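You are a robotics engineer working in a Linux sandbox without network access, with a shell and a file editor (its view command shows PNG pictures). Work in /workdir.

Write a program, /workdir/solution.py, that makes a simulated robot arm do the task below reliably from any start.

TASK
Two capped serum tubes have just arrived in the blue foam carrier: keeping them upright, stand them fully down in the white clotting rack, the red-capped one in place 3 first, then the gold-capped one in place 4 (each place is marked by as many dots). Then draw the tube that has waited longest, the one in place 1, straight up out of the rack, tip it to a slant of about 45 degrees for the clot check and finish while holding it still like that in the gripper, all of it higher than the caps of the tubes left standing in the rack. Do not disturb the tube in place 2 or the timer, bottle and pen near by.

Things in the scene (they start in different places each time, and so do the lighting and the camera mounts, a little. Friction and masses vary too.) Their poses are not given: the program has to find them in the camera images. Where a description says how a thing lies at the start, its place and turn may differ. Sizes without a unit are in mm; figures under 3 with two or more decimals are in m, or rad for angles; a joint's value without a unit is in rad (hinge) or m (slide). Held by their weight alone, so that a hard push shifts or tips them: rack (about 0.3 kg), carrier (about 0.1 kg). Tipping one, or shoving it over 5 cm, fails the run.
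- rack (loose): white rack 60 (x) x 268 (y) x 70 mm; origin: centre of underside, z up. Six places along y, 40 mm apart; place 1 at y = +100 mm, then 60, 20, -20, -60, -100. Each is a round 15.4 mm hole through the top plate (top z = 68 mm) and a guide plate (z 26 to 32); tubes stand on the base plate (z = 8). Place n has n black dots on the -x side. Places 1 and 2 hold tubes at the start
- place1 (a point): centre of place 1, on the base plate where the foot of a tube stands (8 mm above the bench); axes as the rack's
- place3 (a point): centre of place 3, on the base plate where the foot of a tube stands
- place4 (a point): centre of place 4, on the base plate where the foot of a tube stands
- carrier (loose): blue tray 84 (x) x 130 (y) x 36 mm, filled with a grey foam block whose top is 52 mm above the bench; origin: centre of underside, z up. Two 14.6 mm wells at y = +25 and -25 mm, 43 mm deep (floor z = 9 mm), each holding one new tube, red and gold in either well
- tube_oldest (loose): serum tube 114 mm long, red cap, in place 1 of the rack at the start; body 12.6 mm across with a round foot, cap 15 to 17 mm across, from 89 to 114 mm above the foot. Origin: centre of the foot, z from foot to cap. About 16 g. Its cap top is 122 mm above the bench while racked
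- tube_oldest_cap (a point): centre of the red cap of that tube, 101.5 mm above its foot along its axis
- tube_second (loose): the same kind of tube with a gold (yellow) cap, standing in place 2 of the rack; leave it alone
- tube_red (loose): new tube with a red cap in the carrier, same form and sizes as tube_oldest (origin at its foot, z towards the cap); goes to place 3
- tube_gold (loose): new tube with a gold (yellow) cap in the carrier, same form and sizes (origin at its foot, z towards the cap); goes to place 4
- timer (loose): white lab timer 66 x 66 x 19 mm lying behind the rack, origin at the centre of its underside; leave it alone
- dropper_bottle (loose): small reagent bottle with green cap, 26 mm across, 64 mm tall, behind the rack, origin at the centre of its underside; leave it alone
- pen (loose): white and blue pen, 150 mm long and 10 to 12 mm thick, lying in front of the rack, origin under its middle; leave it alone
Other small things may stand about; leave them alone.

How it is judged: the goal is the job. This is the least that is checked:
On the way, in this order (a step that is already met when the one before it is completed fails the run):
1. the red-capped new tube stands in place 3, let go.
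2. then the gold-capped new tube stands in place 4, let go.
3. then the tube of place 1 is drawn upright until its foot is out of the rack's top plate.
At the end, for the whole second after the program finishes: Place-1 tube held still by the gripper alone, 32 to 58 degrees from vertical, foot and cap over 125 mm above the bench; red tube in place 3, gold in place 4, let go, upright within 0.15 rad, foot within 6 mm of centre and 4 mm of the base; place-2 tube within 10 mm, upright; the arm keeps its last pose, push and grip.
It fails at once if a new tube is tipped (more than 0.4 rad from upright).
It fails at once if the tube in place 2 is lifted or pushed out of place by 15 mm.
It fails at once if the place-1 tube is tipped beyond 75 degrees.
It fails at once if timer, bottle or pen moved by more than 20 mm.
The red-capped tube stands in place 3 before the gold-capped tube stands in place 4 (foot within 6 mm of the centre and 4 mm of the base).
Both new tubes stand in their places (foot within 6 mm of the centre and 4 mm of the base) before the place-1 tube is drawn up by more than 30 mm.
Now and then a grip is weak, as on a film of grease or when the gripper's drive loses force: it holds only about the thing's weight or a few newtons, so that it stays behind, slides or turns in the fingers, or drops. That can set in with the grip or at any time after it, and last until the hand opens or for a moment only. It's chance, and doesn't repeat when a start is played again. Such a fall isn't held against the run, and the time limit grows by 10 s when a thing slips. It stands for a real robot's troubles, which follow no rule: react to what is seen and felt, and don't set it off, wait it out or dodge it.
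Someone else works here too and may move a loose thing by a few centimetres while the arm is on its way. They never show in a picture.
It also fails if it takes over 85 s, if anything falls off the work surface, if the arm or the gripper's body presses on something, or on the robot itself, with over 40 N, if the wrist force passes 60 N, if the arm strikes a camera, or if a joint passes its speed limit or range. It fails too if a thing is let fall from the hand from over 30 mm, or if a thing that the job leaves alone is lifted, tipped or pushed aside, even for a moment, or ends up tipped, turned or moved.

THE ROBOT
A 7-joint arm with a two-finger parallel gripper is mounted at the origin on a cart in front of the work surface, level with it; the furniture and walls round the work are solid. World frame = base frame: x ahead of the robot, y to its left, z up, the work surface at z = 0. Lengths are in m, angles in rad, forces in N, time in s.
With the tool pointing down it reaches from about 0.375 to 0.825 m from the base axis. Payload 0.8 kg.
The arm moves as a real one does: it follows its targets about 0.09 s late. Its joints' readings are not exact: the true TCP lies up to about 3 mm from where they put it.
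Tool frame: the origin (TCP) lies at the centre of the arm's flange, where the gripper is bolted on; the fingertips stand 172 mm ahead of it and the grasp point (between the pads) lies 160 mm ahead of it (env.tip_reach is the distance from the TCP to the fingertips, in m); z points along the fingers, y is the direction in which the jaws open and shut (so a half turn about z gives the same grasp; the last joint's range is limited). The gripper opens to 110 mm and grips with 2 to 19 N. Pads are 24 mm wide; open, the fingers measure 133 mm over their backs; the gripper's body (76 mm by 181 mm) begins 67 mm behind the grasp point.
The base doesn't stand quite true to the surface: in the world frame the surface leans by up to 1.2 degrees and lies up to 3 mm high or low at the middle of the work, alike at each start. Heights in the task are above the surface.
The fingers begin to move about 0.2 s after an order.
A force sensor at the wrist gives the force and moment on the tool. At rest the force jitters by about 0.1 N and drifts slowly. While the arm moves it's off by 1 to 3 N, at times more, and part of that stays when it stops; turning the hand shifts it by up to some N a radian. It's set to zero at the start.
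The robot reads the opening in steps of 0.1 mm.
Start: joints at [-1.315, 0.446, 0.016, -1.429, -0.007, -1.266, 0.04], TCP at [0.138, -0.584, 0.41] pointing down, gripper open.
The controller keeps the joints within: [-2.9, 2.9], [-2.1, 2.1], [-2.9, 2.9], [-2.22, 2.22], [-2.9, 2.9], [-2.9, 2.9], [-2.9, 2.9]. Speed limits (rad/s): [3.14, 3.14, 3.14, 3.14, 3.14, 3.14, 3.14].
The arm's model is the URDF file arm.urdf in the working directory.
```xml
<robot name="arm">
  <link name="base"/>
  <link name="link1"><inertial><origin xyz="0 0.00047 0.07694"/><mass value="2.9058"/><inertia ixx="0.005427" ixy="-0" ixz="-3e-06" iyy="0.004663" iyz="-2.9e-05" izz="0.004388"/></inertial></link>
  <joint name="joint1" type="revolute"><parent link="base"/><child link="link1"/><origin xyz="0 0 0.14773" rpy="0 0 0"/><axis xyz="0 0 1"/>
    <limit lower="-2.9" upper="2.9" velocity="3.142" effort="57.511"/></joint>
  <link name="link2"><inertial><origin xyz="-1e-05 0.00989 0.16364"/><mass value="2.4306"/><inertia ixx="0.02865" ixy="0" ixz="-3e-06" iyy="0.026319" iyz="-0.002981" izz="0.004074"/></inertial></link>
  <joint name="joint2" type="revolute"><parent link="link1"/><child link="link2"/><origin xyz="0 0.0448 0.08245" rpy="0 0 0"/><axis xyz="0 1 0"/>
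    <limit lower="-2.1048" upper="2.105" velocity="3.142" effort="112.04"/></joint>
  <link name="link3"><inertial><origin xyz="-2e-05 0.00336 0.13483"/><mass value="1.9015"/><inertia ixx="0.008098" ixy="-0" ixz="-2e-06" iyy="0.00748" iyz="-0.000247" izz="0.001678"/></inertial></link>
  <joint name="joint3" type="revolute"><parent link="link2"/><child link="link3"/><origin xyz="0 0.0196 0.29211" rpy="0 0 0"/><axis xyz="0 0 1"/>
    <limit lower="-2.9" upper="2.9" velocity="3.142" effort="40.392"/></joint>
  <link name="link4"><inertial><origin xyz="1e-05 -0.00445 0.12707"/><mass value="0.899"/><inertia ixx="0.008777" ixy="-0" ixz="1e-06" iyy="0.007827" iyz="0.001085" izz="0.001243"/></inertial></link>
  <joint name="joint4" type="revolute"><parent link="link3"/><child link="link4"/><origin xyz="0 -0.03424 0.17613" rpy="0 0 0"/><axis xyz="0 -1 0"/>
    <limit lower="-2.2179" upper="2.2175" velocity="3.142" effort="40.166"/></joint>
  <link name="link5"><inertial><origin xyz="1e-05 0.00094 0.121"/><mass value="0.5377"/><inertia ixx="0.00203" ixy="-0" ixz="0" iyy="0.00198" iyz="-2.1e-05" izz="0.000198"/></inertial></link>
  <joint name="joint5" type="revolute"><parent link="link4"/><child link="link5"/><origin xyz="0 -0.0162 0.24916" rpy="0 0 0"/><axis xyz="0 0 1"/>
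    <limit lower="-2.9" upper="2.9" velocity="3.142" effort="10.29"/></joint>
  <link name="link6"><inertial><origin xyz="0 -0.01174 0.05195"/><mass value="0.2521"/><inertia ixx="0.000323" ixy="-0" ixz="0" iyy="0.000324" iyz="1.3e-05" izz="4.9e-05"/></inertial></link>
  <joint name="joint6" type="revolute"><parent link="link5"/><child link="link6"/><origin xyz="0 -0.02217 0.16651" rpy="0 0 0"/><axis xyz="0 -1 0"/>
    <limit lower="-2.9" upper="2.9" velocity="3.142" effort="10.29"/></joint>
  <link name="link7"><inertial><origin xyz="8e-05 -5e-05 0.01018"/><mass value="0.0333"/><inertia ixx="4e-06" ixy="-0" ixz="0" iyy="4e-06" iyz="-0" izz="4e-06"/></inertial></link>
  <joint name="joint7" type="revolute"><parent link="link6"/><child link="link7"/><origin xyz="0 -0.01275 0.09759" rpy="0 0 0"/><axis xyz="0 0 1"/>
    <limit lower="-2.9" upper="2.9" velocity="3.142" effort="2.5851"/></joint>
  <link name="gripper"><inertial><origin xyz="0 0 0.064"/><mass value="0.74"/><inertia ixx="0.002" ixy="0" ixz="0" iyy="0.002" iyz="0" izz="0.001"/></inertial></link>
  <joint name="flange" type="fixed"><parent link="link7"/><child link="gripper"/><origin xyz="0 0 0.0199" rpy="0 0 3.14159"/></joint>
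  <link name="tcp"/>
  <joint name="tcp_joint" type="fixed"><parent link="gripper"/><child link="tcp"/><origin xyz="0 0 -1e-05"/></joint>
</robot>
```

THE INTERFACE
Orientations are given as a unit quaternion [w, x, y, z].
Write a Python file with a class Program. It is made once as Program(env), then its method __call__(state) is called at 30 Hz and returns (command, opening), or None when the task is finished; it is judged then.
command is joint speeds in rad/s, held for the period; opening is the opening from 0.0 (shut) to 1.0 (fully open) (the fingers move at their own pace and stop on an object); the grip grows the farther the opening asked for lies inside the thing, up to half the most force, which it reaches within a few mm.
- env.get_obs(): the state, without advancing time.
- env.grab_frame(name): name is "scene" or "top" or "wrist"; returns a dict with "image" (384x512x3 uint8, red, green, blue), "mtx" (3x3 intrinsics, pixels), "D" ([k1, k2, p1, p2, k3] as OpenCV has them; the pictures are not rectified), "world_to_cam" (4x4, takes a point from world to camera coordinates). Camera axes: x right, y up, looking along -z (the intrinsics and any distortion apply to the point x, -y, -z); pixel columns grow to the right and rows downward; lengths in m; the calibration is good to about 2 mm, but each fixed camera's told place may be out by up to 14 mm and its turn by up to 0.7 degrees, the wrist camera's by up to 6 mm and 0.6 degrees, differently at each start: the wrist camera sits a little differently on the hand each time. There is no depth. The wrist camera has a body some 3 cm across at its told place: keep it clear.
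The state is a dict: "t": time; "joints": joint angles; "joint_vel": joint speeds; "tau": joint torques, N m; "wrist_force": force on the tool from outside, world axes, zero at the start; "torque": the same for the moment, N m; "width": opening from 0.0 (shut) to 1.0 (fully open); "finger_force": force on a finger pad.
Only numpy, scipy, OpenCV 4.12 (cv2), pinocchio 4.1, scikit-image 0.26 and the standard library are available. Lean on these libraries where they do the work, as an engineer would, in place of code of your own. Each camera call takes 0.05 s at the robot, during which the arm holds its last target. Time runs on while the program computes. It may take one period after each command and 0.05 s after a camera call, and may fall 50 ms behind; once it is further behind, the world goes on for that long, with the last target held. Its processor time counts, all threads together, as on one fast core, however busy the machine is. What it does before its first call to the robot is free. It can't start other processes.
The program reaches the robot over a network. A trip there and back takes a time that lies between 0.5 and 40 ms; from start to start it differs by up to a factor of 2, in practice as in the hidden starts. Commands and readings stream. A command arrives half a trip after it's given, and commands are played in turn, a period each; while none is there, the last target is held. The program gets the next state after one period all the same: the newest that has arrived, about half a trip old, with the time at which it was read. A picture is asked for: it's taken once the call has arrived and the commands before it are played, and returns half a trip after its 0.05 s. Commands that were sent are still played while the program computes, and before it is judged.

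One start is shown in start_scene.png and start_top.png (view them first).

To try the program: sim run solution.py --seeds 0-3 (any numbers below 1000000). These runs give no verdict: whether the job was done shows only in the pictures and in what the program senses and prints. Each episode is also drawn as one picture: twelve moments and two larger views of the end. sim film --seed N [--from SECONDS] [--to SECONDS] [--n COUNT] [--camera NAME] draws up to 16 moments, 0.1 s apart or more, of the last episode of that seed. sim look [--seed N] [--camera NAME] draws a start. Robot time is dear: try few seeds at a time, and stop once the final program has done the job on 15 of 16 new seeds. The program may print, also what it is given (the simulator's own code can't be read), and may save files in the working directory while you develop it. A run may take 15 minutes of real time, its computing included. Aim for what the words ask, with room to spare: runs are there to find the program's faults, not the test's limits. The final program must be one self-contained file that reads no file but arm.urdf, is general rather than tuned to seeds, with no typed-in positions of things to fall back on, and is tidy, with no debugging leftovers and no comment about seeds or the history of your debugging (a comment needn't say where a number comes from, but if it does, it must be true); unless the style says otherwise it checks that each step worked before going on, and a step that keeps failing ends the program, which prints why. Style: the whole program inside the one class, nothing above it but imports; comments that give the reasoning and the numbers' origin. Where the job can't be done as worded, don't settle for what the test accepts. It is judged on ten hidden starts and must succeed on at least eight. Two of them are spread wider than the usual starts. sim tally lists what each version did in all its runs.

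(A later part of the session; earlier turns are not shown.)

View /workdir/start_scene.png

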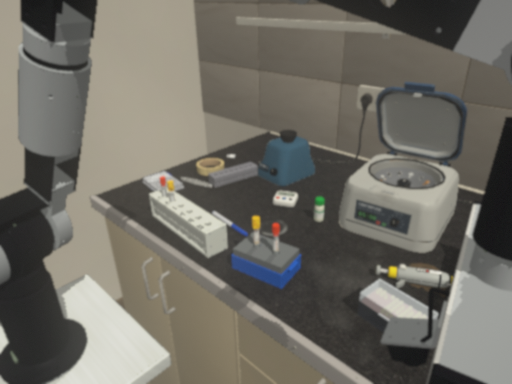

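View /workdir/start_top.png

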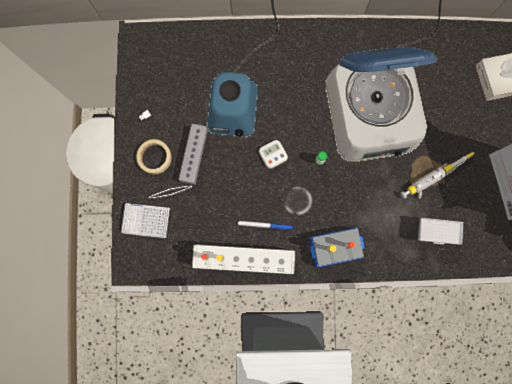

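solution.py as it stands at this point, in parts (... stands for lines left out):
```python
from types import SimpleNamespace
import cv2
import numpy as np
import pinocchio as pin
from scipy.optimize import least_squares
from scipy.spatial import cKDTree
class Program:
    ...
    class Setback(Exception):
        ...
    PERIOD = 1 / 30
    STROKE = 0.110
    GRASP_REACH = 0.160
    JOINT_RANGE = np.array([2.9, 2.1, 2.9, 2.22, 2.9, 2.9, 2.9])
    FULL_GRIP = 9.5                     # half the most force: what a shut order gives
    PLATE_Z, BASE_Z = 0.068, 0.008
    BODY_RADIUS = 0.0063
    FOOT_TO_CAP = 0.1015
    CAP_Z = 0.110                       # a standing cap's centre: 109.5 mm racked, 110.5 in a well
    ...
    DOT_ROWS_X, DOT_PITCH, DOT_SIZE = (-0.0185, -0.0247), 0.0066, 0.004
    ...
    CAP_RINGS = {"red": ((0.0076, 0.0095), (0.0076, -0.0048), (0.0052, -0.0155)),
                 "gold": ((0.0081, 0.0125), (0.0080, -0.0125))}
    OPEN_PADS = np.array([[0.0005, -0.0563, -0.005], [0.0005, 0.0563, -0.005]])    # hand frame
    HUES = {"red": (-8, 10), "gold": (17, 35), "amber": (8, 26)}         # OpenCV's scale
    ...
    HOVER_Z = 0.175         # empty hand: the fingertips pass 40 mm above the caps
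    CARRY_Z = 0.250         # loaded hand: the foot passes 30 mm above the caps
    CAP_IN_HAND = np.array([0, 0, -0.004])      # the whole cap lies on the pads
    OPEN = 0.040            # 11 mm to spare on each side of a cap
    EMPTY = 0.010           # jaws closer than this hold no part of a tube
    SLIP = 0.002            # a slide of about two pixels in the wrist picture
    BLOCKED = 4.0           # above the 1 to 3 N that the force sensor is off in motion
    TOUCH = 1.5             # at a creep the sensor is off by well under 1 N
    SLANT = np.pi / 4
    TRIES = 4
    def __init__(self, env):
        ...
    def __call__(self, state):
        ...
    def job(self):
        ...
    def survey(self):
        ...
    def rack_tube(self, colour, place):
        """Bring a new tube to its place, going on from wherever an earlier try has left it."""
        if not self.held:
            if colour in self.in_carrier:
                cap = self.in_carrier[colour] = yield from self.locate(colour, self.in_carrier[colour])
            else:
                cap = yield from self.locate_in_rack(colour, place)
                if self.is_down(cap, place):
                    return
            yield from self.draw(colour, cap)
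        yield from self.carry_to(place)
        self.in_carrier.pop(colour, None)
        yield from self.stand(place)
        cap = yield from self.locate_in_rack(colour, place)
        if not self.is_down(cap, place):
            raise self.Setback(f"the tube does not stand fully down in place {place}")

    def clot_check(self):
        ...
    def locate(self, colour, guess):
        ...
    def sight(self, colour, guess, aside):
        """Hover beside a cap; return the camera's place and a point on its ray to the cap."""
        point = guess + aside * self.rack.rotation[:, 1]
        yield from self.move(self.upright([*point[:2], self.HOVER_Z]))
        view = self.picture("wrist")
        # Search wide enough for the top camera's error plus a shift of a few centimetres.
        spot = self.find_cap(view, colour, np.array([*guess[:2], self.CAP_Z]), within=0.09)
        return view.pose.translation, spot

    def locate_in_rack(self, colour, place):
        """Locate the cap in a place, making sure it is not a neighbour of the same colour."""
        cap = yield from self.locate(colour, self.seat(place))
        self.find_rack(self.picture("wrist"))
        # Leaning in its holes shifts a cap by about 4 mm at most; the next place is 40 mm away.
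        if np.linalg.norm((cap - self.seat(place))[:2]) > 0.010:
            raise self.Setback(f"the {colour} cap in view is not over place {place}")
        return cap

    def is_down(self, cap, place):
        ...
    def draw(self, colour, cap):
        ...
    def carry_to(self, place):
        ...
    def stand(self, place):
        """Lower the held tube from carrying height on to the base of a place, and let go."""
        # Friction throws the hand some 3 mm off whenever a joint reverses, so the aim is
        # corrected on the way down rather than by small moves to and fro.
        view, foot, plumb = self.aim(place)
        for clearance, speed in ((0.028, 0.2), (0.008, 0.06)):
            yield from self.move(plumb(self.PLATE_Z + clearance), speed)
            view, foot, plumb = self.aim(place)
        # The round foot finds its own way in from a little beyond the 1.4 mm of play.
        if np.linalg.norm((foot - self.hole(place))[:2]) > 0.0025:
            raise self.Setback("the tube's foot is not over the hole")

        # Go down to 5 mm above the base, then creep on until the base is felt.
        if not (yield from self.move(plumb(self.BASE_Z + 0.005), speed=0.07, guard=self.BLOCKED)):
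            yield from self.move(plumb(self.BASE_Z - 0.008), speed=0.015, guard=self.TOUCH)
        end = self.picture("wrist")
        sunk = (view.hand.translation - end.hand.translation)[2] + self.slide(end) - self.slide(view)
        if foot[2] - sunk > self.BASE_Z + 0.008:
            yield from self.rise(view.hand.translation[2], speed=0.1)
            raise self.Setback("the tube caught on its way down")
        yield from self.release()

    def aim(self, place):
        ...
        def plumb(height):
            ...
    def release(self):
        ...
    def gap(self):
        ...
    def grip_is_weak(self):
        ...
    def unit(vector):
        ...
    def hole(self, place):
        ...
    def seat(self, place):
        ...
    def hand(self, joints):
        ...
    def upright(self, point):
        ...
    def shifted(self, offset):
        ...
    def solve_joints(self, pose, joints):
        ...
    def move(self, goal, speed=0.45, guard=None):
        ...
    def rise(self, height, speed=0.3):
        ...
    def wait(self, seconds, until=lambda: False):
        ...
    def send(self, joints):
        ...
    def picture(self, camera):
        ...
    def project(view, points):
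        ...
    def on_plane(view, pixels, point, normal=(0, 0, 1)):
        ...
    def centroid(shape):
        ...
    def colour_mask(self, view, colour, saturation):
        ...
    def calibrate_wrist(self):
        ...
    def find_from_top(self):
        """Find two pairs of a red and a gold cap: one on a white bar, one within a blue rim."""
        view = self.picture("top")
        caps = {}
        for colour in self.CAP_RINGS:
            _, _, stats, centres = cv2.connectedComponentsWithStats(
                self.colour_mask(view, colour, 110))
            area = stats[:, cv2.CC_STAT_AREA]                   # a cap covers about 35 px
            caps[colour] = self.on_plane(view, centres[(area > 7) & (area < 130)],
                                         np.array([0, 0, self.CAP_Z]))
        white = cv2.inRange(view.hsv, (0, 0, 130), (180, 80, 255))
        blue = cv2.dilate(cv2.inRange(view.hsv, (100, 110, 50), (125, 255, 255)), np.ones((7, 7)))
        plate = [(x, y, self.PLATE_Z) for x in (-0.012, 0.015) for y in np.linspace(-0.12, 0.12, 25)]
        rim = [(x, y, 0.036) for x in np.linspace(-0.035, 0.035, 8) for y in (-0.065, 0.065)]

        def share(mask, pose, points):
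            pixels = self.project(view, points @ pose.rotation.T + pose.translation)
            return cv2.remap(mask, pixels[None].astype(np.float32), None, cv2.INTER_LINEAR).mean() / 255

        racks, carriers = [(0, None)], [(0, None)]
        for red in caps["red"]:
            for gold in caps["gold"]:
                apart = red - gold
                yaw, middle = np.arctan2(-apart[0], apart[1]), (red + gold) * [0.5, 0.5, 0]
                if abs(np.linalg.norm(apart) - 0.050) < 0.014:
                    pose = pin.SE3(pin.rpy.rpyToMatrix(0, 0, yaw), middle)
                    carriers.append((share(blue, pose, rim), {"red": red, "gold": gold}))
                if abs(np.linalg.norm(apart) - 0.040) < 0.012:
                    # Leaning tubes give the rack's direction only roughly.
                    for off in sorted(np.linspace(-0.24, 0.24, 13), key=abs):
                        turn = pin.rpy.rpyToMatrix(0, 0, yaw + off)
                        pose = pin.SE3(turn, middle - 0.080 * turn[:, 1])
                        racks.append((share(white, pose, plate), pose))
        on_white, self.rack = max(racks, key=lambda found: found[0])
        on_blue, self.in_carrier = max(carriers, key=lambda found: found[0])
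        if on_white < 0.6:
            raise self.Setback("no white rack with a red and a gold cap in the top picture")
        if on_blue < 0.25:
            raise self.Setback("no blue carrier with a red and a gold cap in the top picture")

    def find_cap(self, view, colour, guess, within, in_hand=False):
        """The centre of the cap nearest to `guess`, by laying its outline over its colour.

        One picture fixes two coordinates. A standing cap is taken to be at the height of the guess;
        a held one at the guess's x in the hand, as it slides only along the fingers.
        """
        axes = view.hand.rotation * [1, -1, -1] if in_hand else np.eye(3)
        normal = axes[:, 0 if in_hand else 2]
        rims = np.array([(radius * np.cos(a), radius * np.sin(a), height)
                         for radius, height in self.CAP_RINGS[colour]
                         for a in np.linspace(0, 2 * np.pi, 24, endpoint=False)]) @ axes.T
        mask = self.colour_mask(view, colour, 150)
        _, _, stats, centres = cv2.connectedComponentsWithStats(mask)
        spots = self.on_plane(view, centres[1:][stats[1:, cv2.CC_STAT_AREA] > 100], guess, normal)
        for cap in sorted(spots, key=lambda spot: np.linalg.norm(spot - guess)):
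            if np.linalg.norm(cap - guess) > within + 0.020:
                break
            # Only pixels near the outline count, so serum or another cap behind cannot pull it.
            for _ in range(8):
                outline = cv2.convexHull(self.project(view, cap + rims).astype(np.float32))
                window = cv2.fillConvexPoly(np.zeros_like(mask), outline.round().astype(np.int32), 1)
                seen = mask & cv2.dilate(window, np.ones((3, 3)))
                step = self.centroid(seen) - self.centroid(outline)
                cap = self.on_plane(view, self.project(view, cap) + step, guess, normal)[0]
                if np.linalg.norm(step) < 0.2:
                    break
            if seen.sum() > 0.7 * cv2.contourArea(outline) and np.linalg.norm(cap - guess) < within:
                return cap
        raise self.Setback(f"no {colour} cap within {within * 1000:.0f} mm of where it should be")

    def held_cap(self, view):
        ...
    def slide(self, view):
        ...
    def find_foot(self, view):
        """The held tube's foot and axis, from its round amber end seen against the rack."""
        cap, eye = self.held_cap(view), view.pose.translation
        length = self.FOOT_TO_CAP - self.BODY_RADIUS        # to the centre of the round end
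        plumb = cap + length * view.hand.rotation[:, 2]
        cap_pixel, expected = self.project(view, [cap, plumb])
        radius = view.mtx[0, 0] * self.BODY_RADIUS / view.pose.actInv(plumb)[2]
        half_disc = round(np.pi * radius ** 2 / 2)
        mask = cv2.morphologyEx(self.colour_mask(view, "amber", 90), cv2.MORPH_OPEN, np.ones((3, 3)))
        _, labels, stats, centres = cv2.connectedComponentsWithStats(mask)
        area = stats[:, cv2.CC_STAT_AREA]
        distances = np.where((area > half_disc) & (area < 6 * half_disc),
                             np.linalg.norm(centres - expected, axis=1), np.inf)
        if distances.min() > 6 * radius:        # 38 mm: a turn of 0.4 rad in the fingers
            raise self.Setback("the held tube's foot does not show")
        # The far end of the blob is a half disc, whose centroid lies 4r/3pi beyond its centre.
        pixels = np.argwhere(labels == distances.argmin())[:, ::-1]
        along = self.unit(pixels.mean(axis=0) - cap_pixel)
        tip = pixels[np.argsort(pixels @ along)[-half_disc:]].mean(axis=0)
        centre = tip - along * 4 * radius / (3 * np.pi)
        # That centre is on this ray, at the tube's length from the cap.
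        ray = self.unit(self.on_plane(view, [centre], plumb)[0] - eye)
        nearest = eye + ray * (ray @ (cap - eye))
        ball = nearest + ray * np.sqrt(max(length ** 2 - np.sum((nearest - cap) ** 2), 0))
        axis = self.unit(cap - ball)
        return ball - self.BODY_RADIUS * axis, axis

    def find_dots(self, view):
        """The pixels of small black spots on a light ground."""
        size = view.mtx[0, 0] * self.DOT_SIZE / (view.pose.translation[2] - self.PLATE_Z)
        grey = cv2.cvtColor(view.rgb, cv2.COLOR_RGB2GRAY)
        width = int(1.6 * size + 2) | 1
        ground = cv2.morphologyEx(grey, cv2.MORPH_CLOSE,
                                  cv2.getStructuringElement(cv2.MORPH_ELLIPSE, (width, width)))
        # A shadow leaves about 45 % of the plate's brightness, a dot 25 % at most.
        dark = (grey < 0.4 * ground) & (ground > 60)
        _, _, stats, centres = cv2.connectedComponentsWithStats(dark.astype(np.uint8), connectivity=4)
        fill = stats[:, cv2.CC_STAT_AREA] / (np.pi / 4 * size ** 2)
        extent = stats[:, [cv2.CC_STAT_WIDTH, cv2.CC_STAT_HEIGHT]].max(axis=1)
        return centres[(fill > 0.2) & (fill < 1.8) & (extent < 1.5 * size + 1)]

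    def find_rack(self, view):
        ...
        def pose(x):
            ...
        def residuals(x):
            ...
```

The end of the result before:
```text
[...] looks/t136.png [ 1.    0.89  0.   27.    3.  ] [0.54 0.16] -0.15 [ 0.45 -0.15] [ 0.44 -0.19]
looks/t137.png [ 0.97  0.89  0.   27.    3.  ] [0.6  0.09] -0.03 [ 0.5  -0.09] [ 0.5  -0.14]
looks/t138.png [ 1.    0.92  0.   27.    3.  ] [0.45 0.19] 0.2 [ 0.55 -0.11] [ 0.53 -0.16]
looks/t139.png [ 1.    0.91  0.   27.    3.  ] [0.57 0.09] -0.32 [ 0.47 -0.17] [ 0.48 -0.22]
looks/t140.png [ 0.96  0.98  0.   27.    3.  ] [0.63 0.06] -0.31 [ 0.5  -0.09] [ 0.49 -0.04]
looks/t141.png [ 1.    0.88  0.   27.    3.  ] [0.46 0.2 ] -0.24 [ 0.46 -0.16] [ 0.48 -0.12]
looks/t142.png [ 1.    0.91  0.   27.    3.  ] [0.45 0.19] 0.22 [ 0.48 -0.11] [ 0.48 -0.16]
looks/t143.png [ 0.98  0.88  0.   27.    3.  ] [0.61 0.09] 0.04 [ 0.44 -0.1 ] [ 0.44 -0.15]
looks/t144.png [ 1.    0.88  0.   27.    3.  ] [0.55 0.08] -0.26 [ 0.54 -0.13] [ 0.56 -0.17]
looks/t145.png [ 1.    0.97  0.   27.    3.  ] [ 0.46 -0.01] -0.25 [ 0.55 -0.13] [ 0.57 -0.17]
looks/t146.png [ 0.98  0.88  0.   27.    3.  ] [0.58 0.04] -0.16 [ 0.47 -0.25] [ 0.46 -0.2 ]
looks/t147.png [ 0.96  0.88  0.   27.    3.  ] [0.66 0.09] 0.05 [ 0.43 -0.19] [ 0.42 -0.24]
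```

```bash
cd /workdir; mv data/r_* old/; cat > dev/inj.py <<'E'

_L=Program
class Program(_L):
    n_aim=0; n_slant=0; n_rise=0
    def find_from_top(s):
        super().find_from_top()
        if MODE=='A':
            for c in s.in_carrier: s.in_carrier[c]=s.in_carrier[c]+[.03,-.045,0]
            s.rack=pin.SE3(pin.rpy.rpyToMatrix(0,0,.2)@s.rack.rotation,s.rack.translation+[-.035,.035,0])
    def locate_in_rack(s,c,p):
        if MODE=='A' and p==1 and s.attempt==0: s.rack=s.rack*pin.SE3(np.eye(3),np.array([.01,-.045,0]))
        return (yield from super().locate_in_rack(c,p))
    def aim(s,p):
        v,f,pl=super().aim(p); s.n_aim+=1
        if MODE=='B' and s.n_aim in (2,3): return v,s.hole(p)+[0,0,f[2]-.068],lambda h:pin.SE3(np.eye(3),np.array([.009,0,0]))*pl(h)
        if MODE=='B' and s.n_aim in (8,9): return v,s.hole(p)+[0,0,f[2]-.068],lambda h:pin.SE3(np.eye(3),np.array([0,.003,0]))*pl(h)
        return v,f,pl
    def rise(s,h,speed=.3):
        if MODE=='C' and speed==.2 and not s.n_rise:
            s.n_rise=1; s.opening=.019; yield from s.wait(.4); yield from super().rise(.14); s.opening=0
        yield from super().rise(h,speed)
    def slide(s,v):
        r=super().slide(v)
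        if MODE=='C' and v.hand.rotation[2,2]>-.8 and s.n_slant<2: s.n_slant+=1; return r+.008
        return r
E
for m in A:20 B:21 C:22; do (cat solution.py dev/tail.py; echo "MODE='${m%:*}'"; cat dev/inj.py) > dev/inj_${m%:*}.py; sim run dev/inj_${m%:*}.py --seeds ${m#*:}; done; grep -E "True|located" data/r_*.txt | cut -c8-
```

```text
seed 20: ran (51.2 s)
  peaks (forces smoothed over 0.04 s; joint_speed as a share of its limit): {'wrist_N': 5.54, 'joint_speed': 0.33}
  printed:
      [dev] cap shift [-25.8  63.4  -2.1] 4.0
      [dev] rack shift [ 35.5 -18.7  -1.3] 10.6
      [dev] cap shift [-23.1  61.9  -1.8] 22.9
      [dev] cap shift [ -7.1 -32.9  -0.8] 40.2
      [dev] rack shift [-10.8  44.9   0. ] 40.2
    40.2 s, the clot check: the red cap in view is not over place 1
    Done: both new tubes are racked and the oldest is held at a slant.
      [dev] tag 65716
seed 20 drawn, picture: /workdir/pics/film_25_20.png
1 run
seed 21: ran (52.44 s)
  peaks (forces smoothed over 0.04 s; joint_speed as a share of its limit): {'wrist_N': 14.45, 'joint_speed': 0.34}
  printed:
    15.1 s, racking the red tube: the tube caught on its way down
    Done: both new tubes are racked and the oldest is held at a slant.
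      [dev] tag 264954
seed 21 drawn, picture: /workdir/pics/film_26_21.png
1 run
seed 22: ran (87.77 s)
  peaks (forces smoothed over 0.04 s; joint_speed as a share of its limit): {'wrist_N': 4.49, 'joint_speed': 0.39}
  printed:
      [dev] weak True 8.01 0.0
    9.0 s, racking the red tube: the tube slipped out of the fingers
      [dev] weak False 9.01 0.0
    53.4 s, the clot check: the slanted tube is not held fast
      [dev] weak True 66.22 1.16
      [dev] slide 20.1 at 66.9
      [dev] weak False 67.38 1.12
    67.8 s, the clot check: the grip was weak, so the tube was set down again
      [dev] weak True 74.07 3.22
      [dev] weak False 74.58 9.21
    75.3 s, the clot check: the grip was weak, so the tube was set down again
    Done: both new tubes are racked and the oldest is held at a slant.
      [dev] tag 97490
seed 22 drawn, picture: /workdir/pics/film_27_22.png
1 run
264954.txt:4.46 located red [ 578.1 -160.4  109.4] in rack [ 193.2 -289.3  109.4]
264954.txt:14.60   move [461.3 174.9 109.1] guard 4.0 True z 163.0 Fpk [-1.2 -0.4 15.6]
264954.txt:21.71   move [452.5 175.   95.5] guard 1.5 True z 103.1 Fpk [-1.2  0.6  7.7]
264954.txt:24.82 located red [455.3 177.1 106.9] in rack [  2.3  22.8 109.3]
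264954.txt:27.37 located gold [ 592.9 -110.1  109.7] in rack [ 203.2 -224.   113.3]
264954.txt:38.79   move [442.9 139.2  96.5] guard 1.5 True z 103.7 Fpk [1.1 0.5 7.2]
264954.txt:41.75 located gold [441.3 139.2 108.4] in rack [ -2.4 -17.  110.4]
264954.txt:43.95 located red [471.2 251.1 108. ] in rack [  0.5  97.7 109.3]
65716.txt:4.05 located red [ 424.8 -269.3  107.9] in rack [-198.4 -256.3  107.9]
65716.txt:16.54   move [578.1  31.8  96.4] guard 1.5 True z 105.2 Fpk [-0.5  0.6  5. ]
65716.txt:19.51 located red [579.8  34.4 108.6] in rack [  1.9  22.3 110.5]
65716.txt:22.93 located gold [ 412.6 -221.9  108.2] in rack [-171.6 -229.7  111. ]
65716.txt:34.41   move [578.8  -8.2  97.8] guard 1.5 True z 105.5 Fpk [-0.9 -0.5  6.1]
65716.txt:37.37 located gold [580.3  -5.7 109.6] in rack [  1.7 -17.3 110.3]
65716.txt:40.17 located red [579.8  34.3 108.9] in rack [ -7.9  67.6 109.5]
65716.txt:42.56 located red [576.1 112.  108.6] in rack [ -0.  100.1 109. ]
97490.txt:4.22 located red [ 584.4 -120.4  108.5] in rack [ -53.  -197.6  108.5]
97490.txt:11.93 located red [ 586.5 -121.1  109.3] in rack [ -50.8 -198.4  109.3]
97490.txt:23.93   move [639.1 104.4  98.4] guard 1.5 True z 105.7 Fpk [-0.7 -0.3  4.9]
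97490.txt:27.02 located red [640.2 108.6 109.3] in rack [  1.7  23.4 109.3]
97490.txt:29.23 located gold [553.7 -82.2 109.2] in rack [-104.4 -157.3  109.6]
97490.txt:40.35   move [642.5  64.8  97.7] guard 1.5 True z 105.8 Fpk [-0.7  0.5  4.9]
97490.txt:43.27 located gold [644.2  68.3 109.7] in rack [  2.1 -17.1 110.3]
97490.txt:45.48 located red [630.7 185.1 108.6] in rack [  0.9 100.5 108.7]
97490.txt:60.24   move [629.5 184.   98.7] guard 1.5 True z 105.0 Fpk [-0.9  0.5  4.2]
97490.txt:63.38 located red [631.3 184.4 108.7] in rack [  1.9  99.6 108.6]
97490.txt:70.62 located red [631.9 188.6 108.1] in rack [  3.1 103.6 108.2]
97490.txt:78.33 located red [634.4 189.4 108.1] in rack [  5.  104.3 107.9]
```

```bash
cd /workdir; python3 - <<'E'
s=open('solution.py').read()
def R(a,b):
    global s
    assert a in s,a
    s=s.replace(a,b)
R("    TRIES = 4\n","    TRIES = 5               # the job takes 47 of the 85 s, and a new try about 8 s\n")
R("# Leaning in its holes shifts a cap by about 4 mm at most; the next place is 40 mm away.","# Leaning in its holes shifts a cap by some 5 mm; the next place is 40 mm away.")
R('''        # The round foot finds''','''        slid = self.slide(view)
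        if abs(slid) > self.SLIP:
            print(f"The tube slid {slid * 1000:.0f} mm in the fingers; the aim allows for that.")
        # The round foot finds''')
R("+ self.slide(end) - self.slide(view)","+ self.slide(end) - slid")
R('''                cap = self.in_carrier[colour] = yield from self.locate(colour, self.in_carrier[colour])
''','''                cap = yield from self.locate(colour, self.in_carrier[colour])
                self.in_carrier[colour] = cap
''')
R('''        plate = [(x, y, self.PLATE_Z) for x in (-0.012, 0.015) for y in np.linspace(-0.12, 0.12, 25)]
''','''        # Test points: beside the rack's holes, and on the short sides of the carrier's tray.
        plate = [(x, y, self.PLATE_Z) for x in (-0.012, 0.015)
                 for y in np.linspace(-0.12, 0.12, 25)]
''')
R('''            return cv2.remap(mask, pixels[None].astype(np.float32), None, cv2.INTER_LINEAR).mean() / 255
''','''            hits = cv2.remap(mask, pixels[None].astype(np.float32), None, cv2.INTER_LINEAR)
            return hits.mean() / 255
''')
R('''        mask = cv2.morphologyEx(self.colour_mask(view, "amber", 90), cv2.MORPH_OPEN''','''        mask = self.colour_mask(view, "amber", 90)      # saturation: foot about 140, rack about 30
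        mask = cv2.morphologyEx(mask, cv2.MORPH_OPEN''')
R('''        mask = self.colour_mask(view, colour, 150)
''','''        mask = self.colour_mask(view, colour, 150)      # a cap's saturation is above 200
''')
R('''        dark = (grey < 0.4 * ground) & (ground > 60)
''','''        dark = ((grey < 0.4 * ground) & (ground > 60)).astype(np.uint8)
''')
R("(dark.astype(np.uint8), conn","(dark, conn")
R("# A shadow leaves about 45 % of the plate's brightness, a dot 25 % at most.","# A shadow leaves about 45 % of the plate's brightness, a dot about 25 %.")
R("# Search wide enough","# Search wide enough")
open('solution.py','w').write(s)
E
awk 'length>100{print FILENAME":"FNR": "length}' solution.py; sed -n 1,345p solution.py; sim film --seed 22 --from 50 --to 61 --n 12
```

View /workdir/pics/film_27_22.png

```text
solution.py:510: 101
solution.py:600: 101
from types import SimpleNamespace

import cv2
import numpy as np
import pinocchio as pin
from scipy.optimize import least_squares
from scipy.spatial import cKDTree


class Program:
    """Racks the two new serum tubes, then holds the oldest one at a slant.

    A tube has 1.4 mm of play in its hole, less than the errors of the arm and of the cameras.
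    So the top camera only says where to look, and all fine work is relative, within one wrist
    picture: the cap against the finger pads, the tube's foot against the rack. The holes vanish
    in the hand's shadow, so the rack is located by its black dots.

    Tubes are taken by the cap from above, with the jaws opening across the row of places, clear
    of the neighbours. The "hand" frame is the tool frame moved to the grasp point. Each step is
    a generator that yields joint speeds. Units are m, rad, N and s.
    """

    class Setback(Exception):
        """A step did not work; the message says why."""

    # From the task description.
    PERIOD = 1 / 30
    STROKE = 0.110
    GRASP_REACH = 0.160
    JOINT_RANGE = np.array([2.9, 2.1, 2.9, 2.22, 2.9, 2.9, 2.9])
    FULL_GRIP = 9.5                     # half the most force: what a shut order gives
    PLATE_Z, BASE_Z = 0.068, 0.008
    BODY_RADIUS = 0.0063
    FOOT_TO_CAP = 0.1015
    CAP_Z = 0.110                       # a standing cap's centre: 109.5 mm racked, 110.5 in a well

    # Measured in wrist pictures.
    DOT_ROWS_X, DOT_PITCH, DOT_SIZE = (-0.0185, -0.0247), 0.0066, 0.004
    # A cap's outline, as rings of (radius, height above the point 101.5 mm up the tube).
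    CAP_RINGS = {"red": ((0.0076, 0.0095), (0.0076, -0.0048), (0.0052, -0.0155)),
                 "gold": ((0.0081, 0.0125), (0.0080, -0.0125))}
    OPEN_PADS = np.array([[0.0005, -0.0563, -0.005], [0.0005, 0.0563, -0.005]])    # hand frame
    HUES = {"red": (-8, 10), "gold": (17, 35), "amber": (8, 26)}         # OpenCV's scale

    # Chosen.
    HOVER_Z = 0.175         # empty hand: the fingertips pass 40 mm above the caps
    CARRY_Z = 0.250         # loaded hand: the foot passes 30 mm above the caps
    CAP_IN_HAND = np.array([0, 0, -0.004])      # the whole cap lies on the pads
    OPEN = 0.040            # 11 mm to spare on each side of a cap
    EMPTY = 0.010           # jaws closer than this hold no part of a tube
    SLIP = 0.002            # a slide of about two pixels in the wrist picture
    BLOCKED = 4.0           # above the 1 to 3 N that the force sensor is off in motion
    TOUCH = 1.5             # at a creep the sensor is off by well under 1 N
    SLANT = np.pi / 4
    TRIES = 5               # the job takes 47 of the 85 s, and a new try about 8 s

    def __init__(self, env):
        cv2.setNumThreads(1)
        self.env = env
        self.model = pin.buildModelFromUrdf("arm.urdf")
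        tcp = self.model.frames[self.model.getFrameId("tcp")]
        grasp = tcp.placement * pin.SE3(np.eye(3), np.array([0, 0, self.GRASP_REACH]))
        self.hand_id = self.model.addFrame(
            pin.Frame("hand", tcp.parentJoint, grasp, pin.FrameType.OP_FRAME))
        self.data = self.model.createData()
        # Place n has up to three dots in a row beside its hole and the rest in a second row.
        self.dots = np.array([
            self.hole(n) + [x, (i - (count - 1) / 2) * self.DOT_PITCH, 0]
            for n in range(1, 7)
            for x, count in zip(self.DOT_ROWS_X, (min(n, 3), n - 3))
            for i in range(count)])
        self.state = None
        self.target = None          # joint target: the sum of the speeds sent
        self.opening = self.STROKE
        self.told_mount = None      # wrist camera in the hand frame, as told ...
        self.mount = None           # ... and as calibrated
        self.rack = None            # the rack's last seen pose
        self.in_carrier = {}        # colour -> cap position, of tubes not yet taken to the rack
        self.held = None            # the tube in the hand
        self.attempt = 0            # how often the present step has failed
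        self.steps = self.job()

    def __call__(self, state):
        self.state = state
        speeds = next(self.steps, None)
        return None if speeds is None else (speeds, self.opening / self.STROKE)

    # ------------------------------------------------------------------ the job

    def job(self):
        self.target = np.array(self.state["joints"], float)
        for name, step, *args in (
                ("finding the rack and the carrier", self.survey),
                ("racking the red tube", self.rack_tube, "red", 3),
                ("racking the gold tube", self.rack_tube, "gold", 4),
                ("the clot check", self.clot_check)):
            for self.attempt in range(self.TRIES):
                try:
                    yield from step(*args)
                    break
                except self.Setback as why:
                    print(f"{self.state['t']:.1f} s, {name}: {why}")
                    yield from self.wait(0.2)
            else:
                print(f"Stopped: {name} failed {self.TRIES} times, for the reasons above.")
                return
        print("Done: both new tubes are racked and the oldest is held at a slant.")

    def survey(self):
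        """Take the first pictures, while the arm is still out of the top camera's way."""
        yield from self.wait(0.1)
        self.calibrate_wrist()
        self.find_from_top()

    def rack_tube(self, colour, place):
        """Bring a new tube to its place, going on from wherever an earlier try has left it."""
        if not self.held:
            if colour in self.in_carrier:
                cap = yield from self.locate(colour, self.in_carrier[colour])
                self.in_carrier[colour] = cap
            else:
                cap = yield from self.locate_in_rack(colour, place)
                if self.is_down(cap, place):
                    return
            yield from self.draw(colour, cap)
        yield from self.carry_to(place)
        self.in_carrier.pop(colour, None)
        yield from self.stand(place)
        cap = yield from self.locate_in_rack(colour, place)
        if not self.is_down(cap, place):
            raise self.Setback(f"the tube does not stand fully down in place {place}")

    def clot_check(self):
        """Draw the tube of place 1 and hold it still at a slant."""
        if self.held:       # the last try ended with a bad grip: rack the tube and take it anew
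            yield from self.carry_to(1)
            yield from self.stand(1)
        cap = yield from self.locate_in_rack("red", 1)
        yield from self.draw("red", cap)
        # Tipped about the hand's x, the tube lies on a pad and its weight cannot twist it in the
        # jaws. The fingers swing towards the base, as the other way would straighten the wrist
        # into a singularity. At 0.55 m out the tube is over the bench and the elbow still bent.
        pose = self.hand(self.target)
        point = pose.translation.copy()
        point[:2] *= 0.55 / np.linalg.norm(point[:2])
        turned = pose.rotation @ pin.rpy.rpyToMatrix(-self.SLANT, 0, 0)
        yield from self.move(pin.SE3(turned, point), speed=0.2)
        before = self.slide(self.picture("wrist"))
        yield from self.wait(0.5)
        after = self.slide(self.picture("wrist"))
        if abs(after - before) > self.SLIP / 3 or after > 3 * self.SLIP or self.grip_is_weak():
            raise self.Setback("the slanted tube is not held fast")

    # ------------------------------------------------------------------ handling a tube

    def locate(self, colour, guess):
        """Triangulate a standing cap near `guess`; the open hand ends above it."""
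        yield from self.release()
        yield from self.rise(self.HOVER_Z)
        # Both views are from one height, so that an error in the camera's pitch cancels in depth.
        # Each new try looks from farther aside, in case a finger or a glint hid the cap.
        aside = 0.05 + 0.015 * self.attempt
        eye_a, spot_a = yield from self.sight(colour, guess, aside)
        if np.linalg.norm((spot_a - guess)[:2]) > 0.025:    # moved: the views could be too close
            eye_a, spot_a = yield from self.sight(colour, spot_a, aside)
        eye_b, spot_b = yield from self.sight(colour, spot_a, 0)
        ray_a, ray_b = spot_a - eye_a, spot_b - eye_b
        depths = np.linalg.lstsq(np.c_[ray_a, -ray_b], eye_b - eye_a, rcond=None)[0]
        cap = eye_b + depths[1] * ray_b
        # A tube caught on the guide plate stands 24 mm high; the bench may be 12 mm off level.
        miss = np.linalg.norm(eye_a + depths[0] * ray_a - cap)
        if miss > 0.003 or not -0.012 < cap[2] - self.CAP_Z < 0.036:
            raise self.Setback(f"two views of the {colour} cap disagree: it may have been moved")
        return cap

    def sight(self, colour, guess, aside):
        """Hover beside a cap; return the camera's place and a point on its ray to the cap."""
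        point = guess + aside * self.rack.rotation[:, 1]
        yield from self.move(self.upright([*point[:2], self.HOVER_Z]))
        view = self.picture("wrist")
        # Search wide enough for the top camera's error plus a shift of a few centimetres.
        spot = self.find_cap(view, colour, np.array([*guess[:2], self.CAP_Z]), within=0.09)
        return view.pose.translation, spot

    def locate_in_rack(self, colour, place):
        """Locate the cap in a place, making sure it is not a neighbour of the same colour."""
        cap = yield from self.locate(colour, self.seat(place))
        self.find_rack(self.picture("wrist"))
        # Leaning in its holes shifts a cap by some 5 mm; the next place is 40 mm away.
        if np.linalg.norm((cap - self.seat(place))[:2]) > 0.010:
            raise self.Setback(f"the {colour} cap in view is not over place {place}")
        return cap

    def is_down(self, cap, place):
        """Whether a cap is at racked height, within a third of the guide plate's 24 mm step."""
        return abs(cap[2] - self.seat(place)[2]) < 0.008

    def draw(self, colour, cap):
        """Grip the located tube by its cap and draw it straight up to carrying height."""
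        yield from self.move(self.upright([*cap[:2], cap[2] + 0.035]))
        cap = self.find_cap(self.picture("wrist"), colour, cap, within=0.006)
        grip = self.upright(cap + self.CAP_IN_HAND)
        if (yield from self.move(grip, speed=0.08, guard=self.BLOCKED)):
            raise self.Setback("the fingers met something on the way down to the cap")
        self.find_cap(self.picture("wrist"), colour, cap, within=0.005)
        self.opening = 0
        yield from self.wait(1.5, until=lambda: self.gap() < 0.020)
        yield from self.wait(0.2)           # the last 5 mm, and for the force to build up
        view = self.picture("wrist")
        if not self.EMPTY < self.gap() < 0.020:
            raise self.Setback("the jaws did not close on the cap")
        in_hand = view.hand.actInv(self.find_cap(view, colour, cap, within=0.008))
        self.held = SimpleNamespace(colour=colour, cap=in_hand)
        # After 20 mm the tube is still guided by its hole, so a bad grip is easily undone.
        yield from self.rise(grip.translation[2] + 0.020, speed=0.08)
        slide = self.slide(self.picture("wrist"))
        if slide > self.SLIP or self.grip_is_weak():
            yield from self.move(self.shifted([0, 0, min(slide - 0.020, 0)]), 0.08, self.BLOCKED)
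            yield from self.release()
            raise self.Setback("the grip was weak, so the tube was set down again")
        yield from self.rise(self.CARRY_Z, speed=0.2)

    def carry_to(self, place):
        """Carry the held tube over a place, and follow the rack if it has been moved."""
        for _ in range(self.TRIES):
            yield from self.rise(self.CARRY_Z)
            aim = self.seat(place)[:2]
            yield from self.move(self.upright([*aim, self.CARRY_Z]))
            self.find_rack(self.picture("wrist"))
            if np.linalg.norm(self.seat(place)[:2] - aim) < 0.010:
                return
        raise self.Setback("the rack does not stay in one place")

    def stand(self, place):
        """Lower the held tube from carrying height on to the base of a place, and let go."""
        # Friction throws the hand some 3 mm off whenever a joint reverses, so the aim is
        # corrected on the way down rather than by small moves to and fro.
        view, foot, plumb = self.aim(place)
        for clearance, speed in ((0.028, 0.2), (0.008, 0.06)):
            yield from self.move(plumb(self.PLATE_Z + clearance), speed)
            view, foot, plumb = self.aim(place)
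        slid = self.slide(view)
        if abs(slid) > self.SLIP:
            print(f"The tube slid {slid * 1000:.0f} mm in the fingers; the aim allows for that.")
        # The round foot finds its own way in from a little beyond the 1.4 mm of play.
        if np.linalg.norm((foot - self.hole(place))[:2]) > 0.0025:
            raise self.Setback("the tube's foot is not over the hole")

        # Go down to 5 mm above the base, then creep on until the base is felt.
        if not (yield from self.move(plumb(self.BASE_Z + 0.005), speed=0.07, guard=self.BLOCKED)):
            yield from self.move(plumb(self.BASE_Z - 0.008), speed=0.015, guard=self.TOUCH)
        end = self.picture("wrist")
        sunk = (view.hand.translation - end.hand.translation)[2] + self.slide(end) - slid
        if foot[2] - sunk > self.BASE_Z + 0.008:
            yield from self.rise(view.hand.translation[2], speed=0.1)
            raise self.Setback("the tube caught on its way down")
        yield from self.release()

    def aim(self, place):
        """Measure the held tube and the rack in one picture.

        Returns the picture, the foot in the rack's frame, and a function giving the hand pose
        that holds the tube plumb on the place's axis, with its foot at a height in the rack.
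        """
        view = self.picture("wrist")
        self.find_rack(view)
        foot, axis = self.find_foot(view)
        mouth = self.rack.act(self.hole(place))
        if np.linalg.norm((mouth - view.hand.translation)[:2]) > 0.020:
            raise self.Setback("the hole is no longer under the hand")
        turn = pin.exp3(np.cross(axis, [0, 0, 1]))

        def plumb(height):
            return pin.SE3(turn, mouth + [0, 0, height - self.PLATE_Z] - turn @ foot) * view.hand

        return view, self.rack.actInv(foot), plumb

    def release(self):
        self.held = None
        self.opening = self.OPEN
        yield from self.wait(1.5, until=lambda: self.gap() > 0.9 * self.OPEN)
        if self.gap() < 0.9 * self.OPEN:
            raise self.Setback("the jaws do not open")

    def gap(self):
        return self.state["width"] * self.STROKE

    def grip_is_weak(self):
        return self.state["finger_force"] < 0.6 * self.FULL_GRIP

    # ------------------------------------------------------------------ geometry and motion

    @staticmethod
    def unit(vector):
        return vector / np.linalg.norm(vector)

    def hole(self, place):
        """The mouth of a place, in the rack's frame."""
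        return np.array([0, 0.140 - 0.040 * place, self.PLATE_Z])

    def seat(self, place):
        """Where the cap of a tube standing in a place is, in the world."""
        return self.rack.act(self.hole(place)) + [0, 0, self.CAP_Z - self.PLATE_Z]

    def hand(self, joints):
        pin.framesForwardKinematics(self.model, self.data, np.asarray(joints))
        return self.data.oMf[self.hand_id].copy()

    def upright(self, point):
        """The hand pointing down at a point, jaws across the rack, camera towards place 6."""
        yaw = pin.rpy.matrixToRpy(self.rack.rotation)[2]
        return pin.SE3(pin.rpy.rpyToMatrix(np.pi, 0, yaw - np.pi / 2), np.array(point, float))

    def shifted(self, offset):
        pose = self.hand(self.target)
        return pin.SE3(pose.rotation, pose.translation + offset)

    def solve_joints(self, pose, joints):
        """Newton steps from a nearby solution. Joint 3 stays as it is, keeping the elbow up."""
        for _ in range(20):
            error = pin.log6(self.hand(joints).actInv(pose)).vector
            if np.abs(error).max() < 1e-6 and np.all(np.abs(joints) < self.JOINT_RANGE - 0.01):
                return joints
            jacobian = pin.computeFrameJacobian(self.model, self.data, joints, self.hand_id)
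            jacobian[:, 2] = 0
            joints = joints + jacobian.T @ np.linalg.solve(
                jacobian @ jacobian.T + 1e-6 * np.eye(6), error)
        raise self.Setback(f"the point {pose.translation.round(3)} is out of reach")

    def move(self, goal, speed=0.45, guard=None):
        """Move the hand along a straight line, with minimum jerk, and let it settle.

        With a guard, stop once the wrist force has changed by that much, and return True.
        """
        start = self.hand(self.target)
        shift = goal.translation - start.translation
        turn = pin.log3(goal.rotation @ start.rotation.T)
        # This profile peaks at 1.875 L/T in speed and 5.77 L/T^2 in acceleration, which is kept to
        # 1 m/s^2. A turn counts as the path of the flange round the grasp point.
        length = np.linalg.norm(shift) + self.GRASP_REACH * np.linalg.norm(turn)
        count = int(np.ceil(max(1.875 * length / speed, np.sqrt(5.77 * length), 0.2) / self.PERIOD))
        path = [self.target]            # solved ahead, so that a bad goal is refused at rest
        for u in np.arange(1, count + 1) / count:
            s = u ** 3 * (10 - 15 * u + 6 * u ** 2)
            pose = pin.SE3(pin.exp3(s * turn) @ start.rotation, start.translation + s * shift)
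picture: /workdir/pics/part_0_22.png
```

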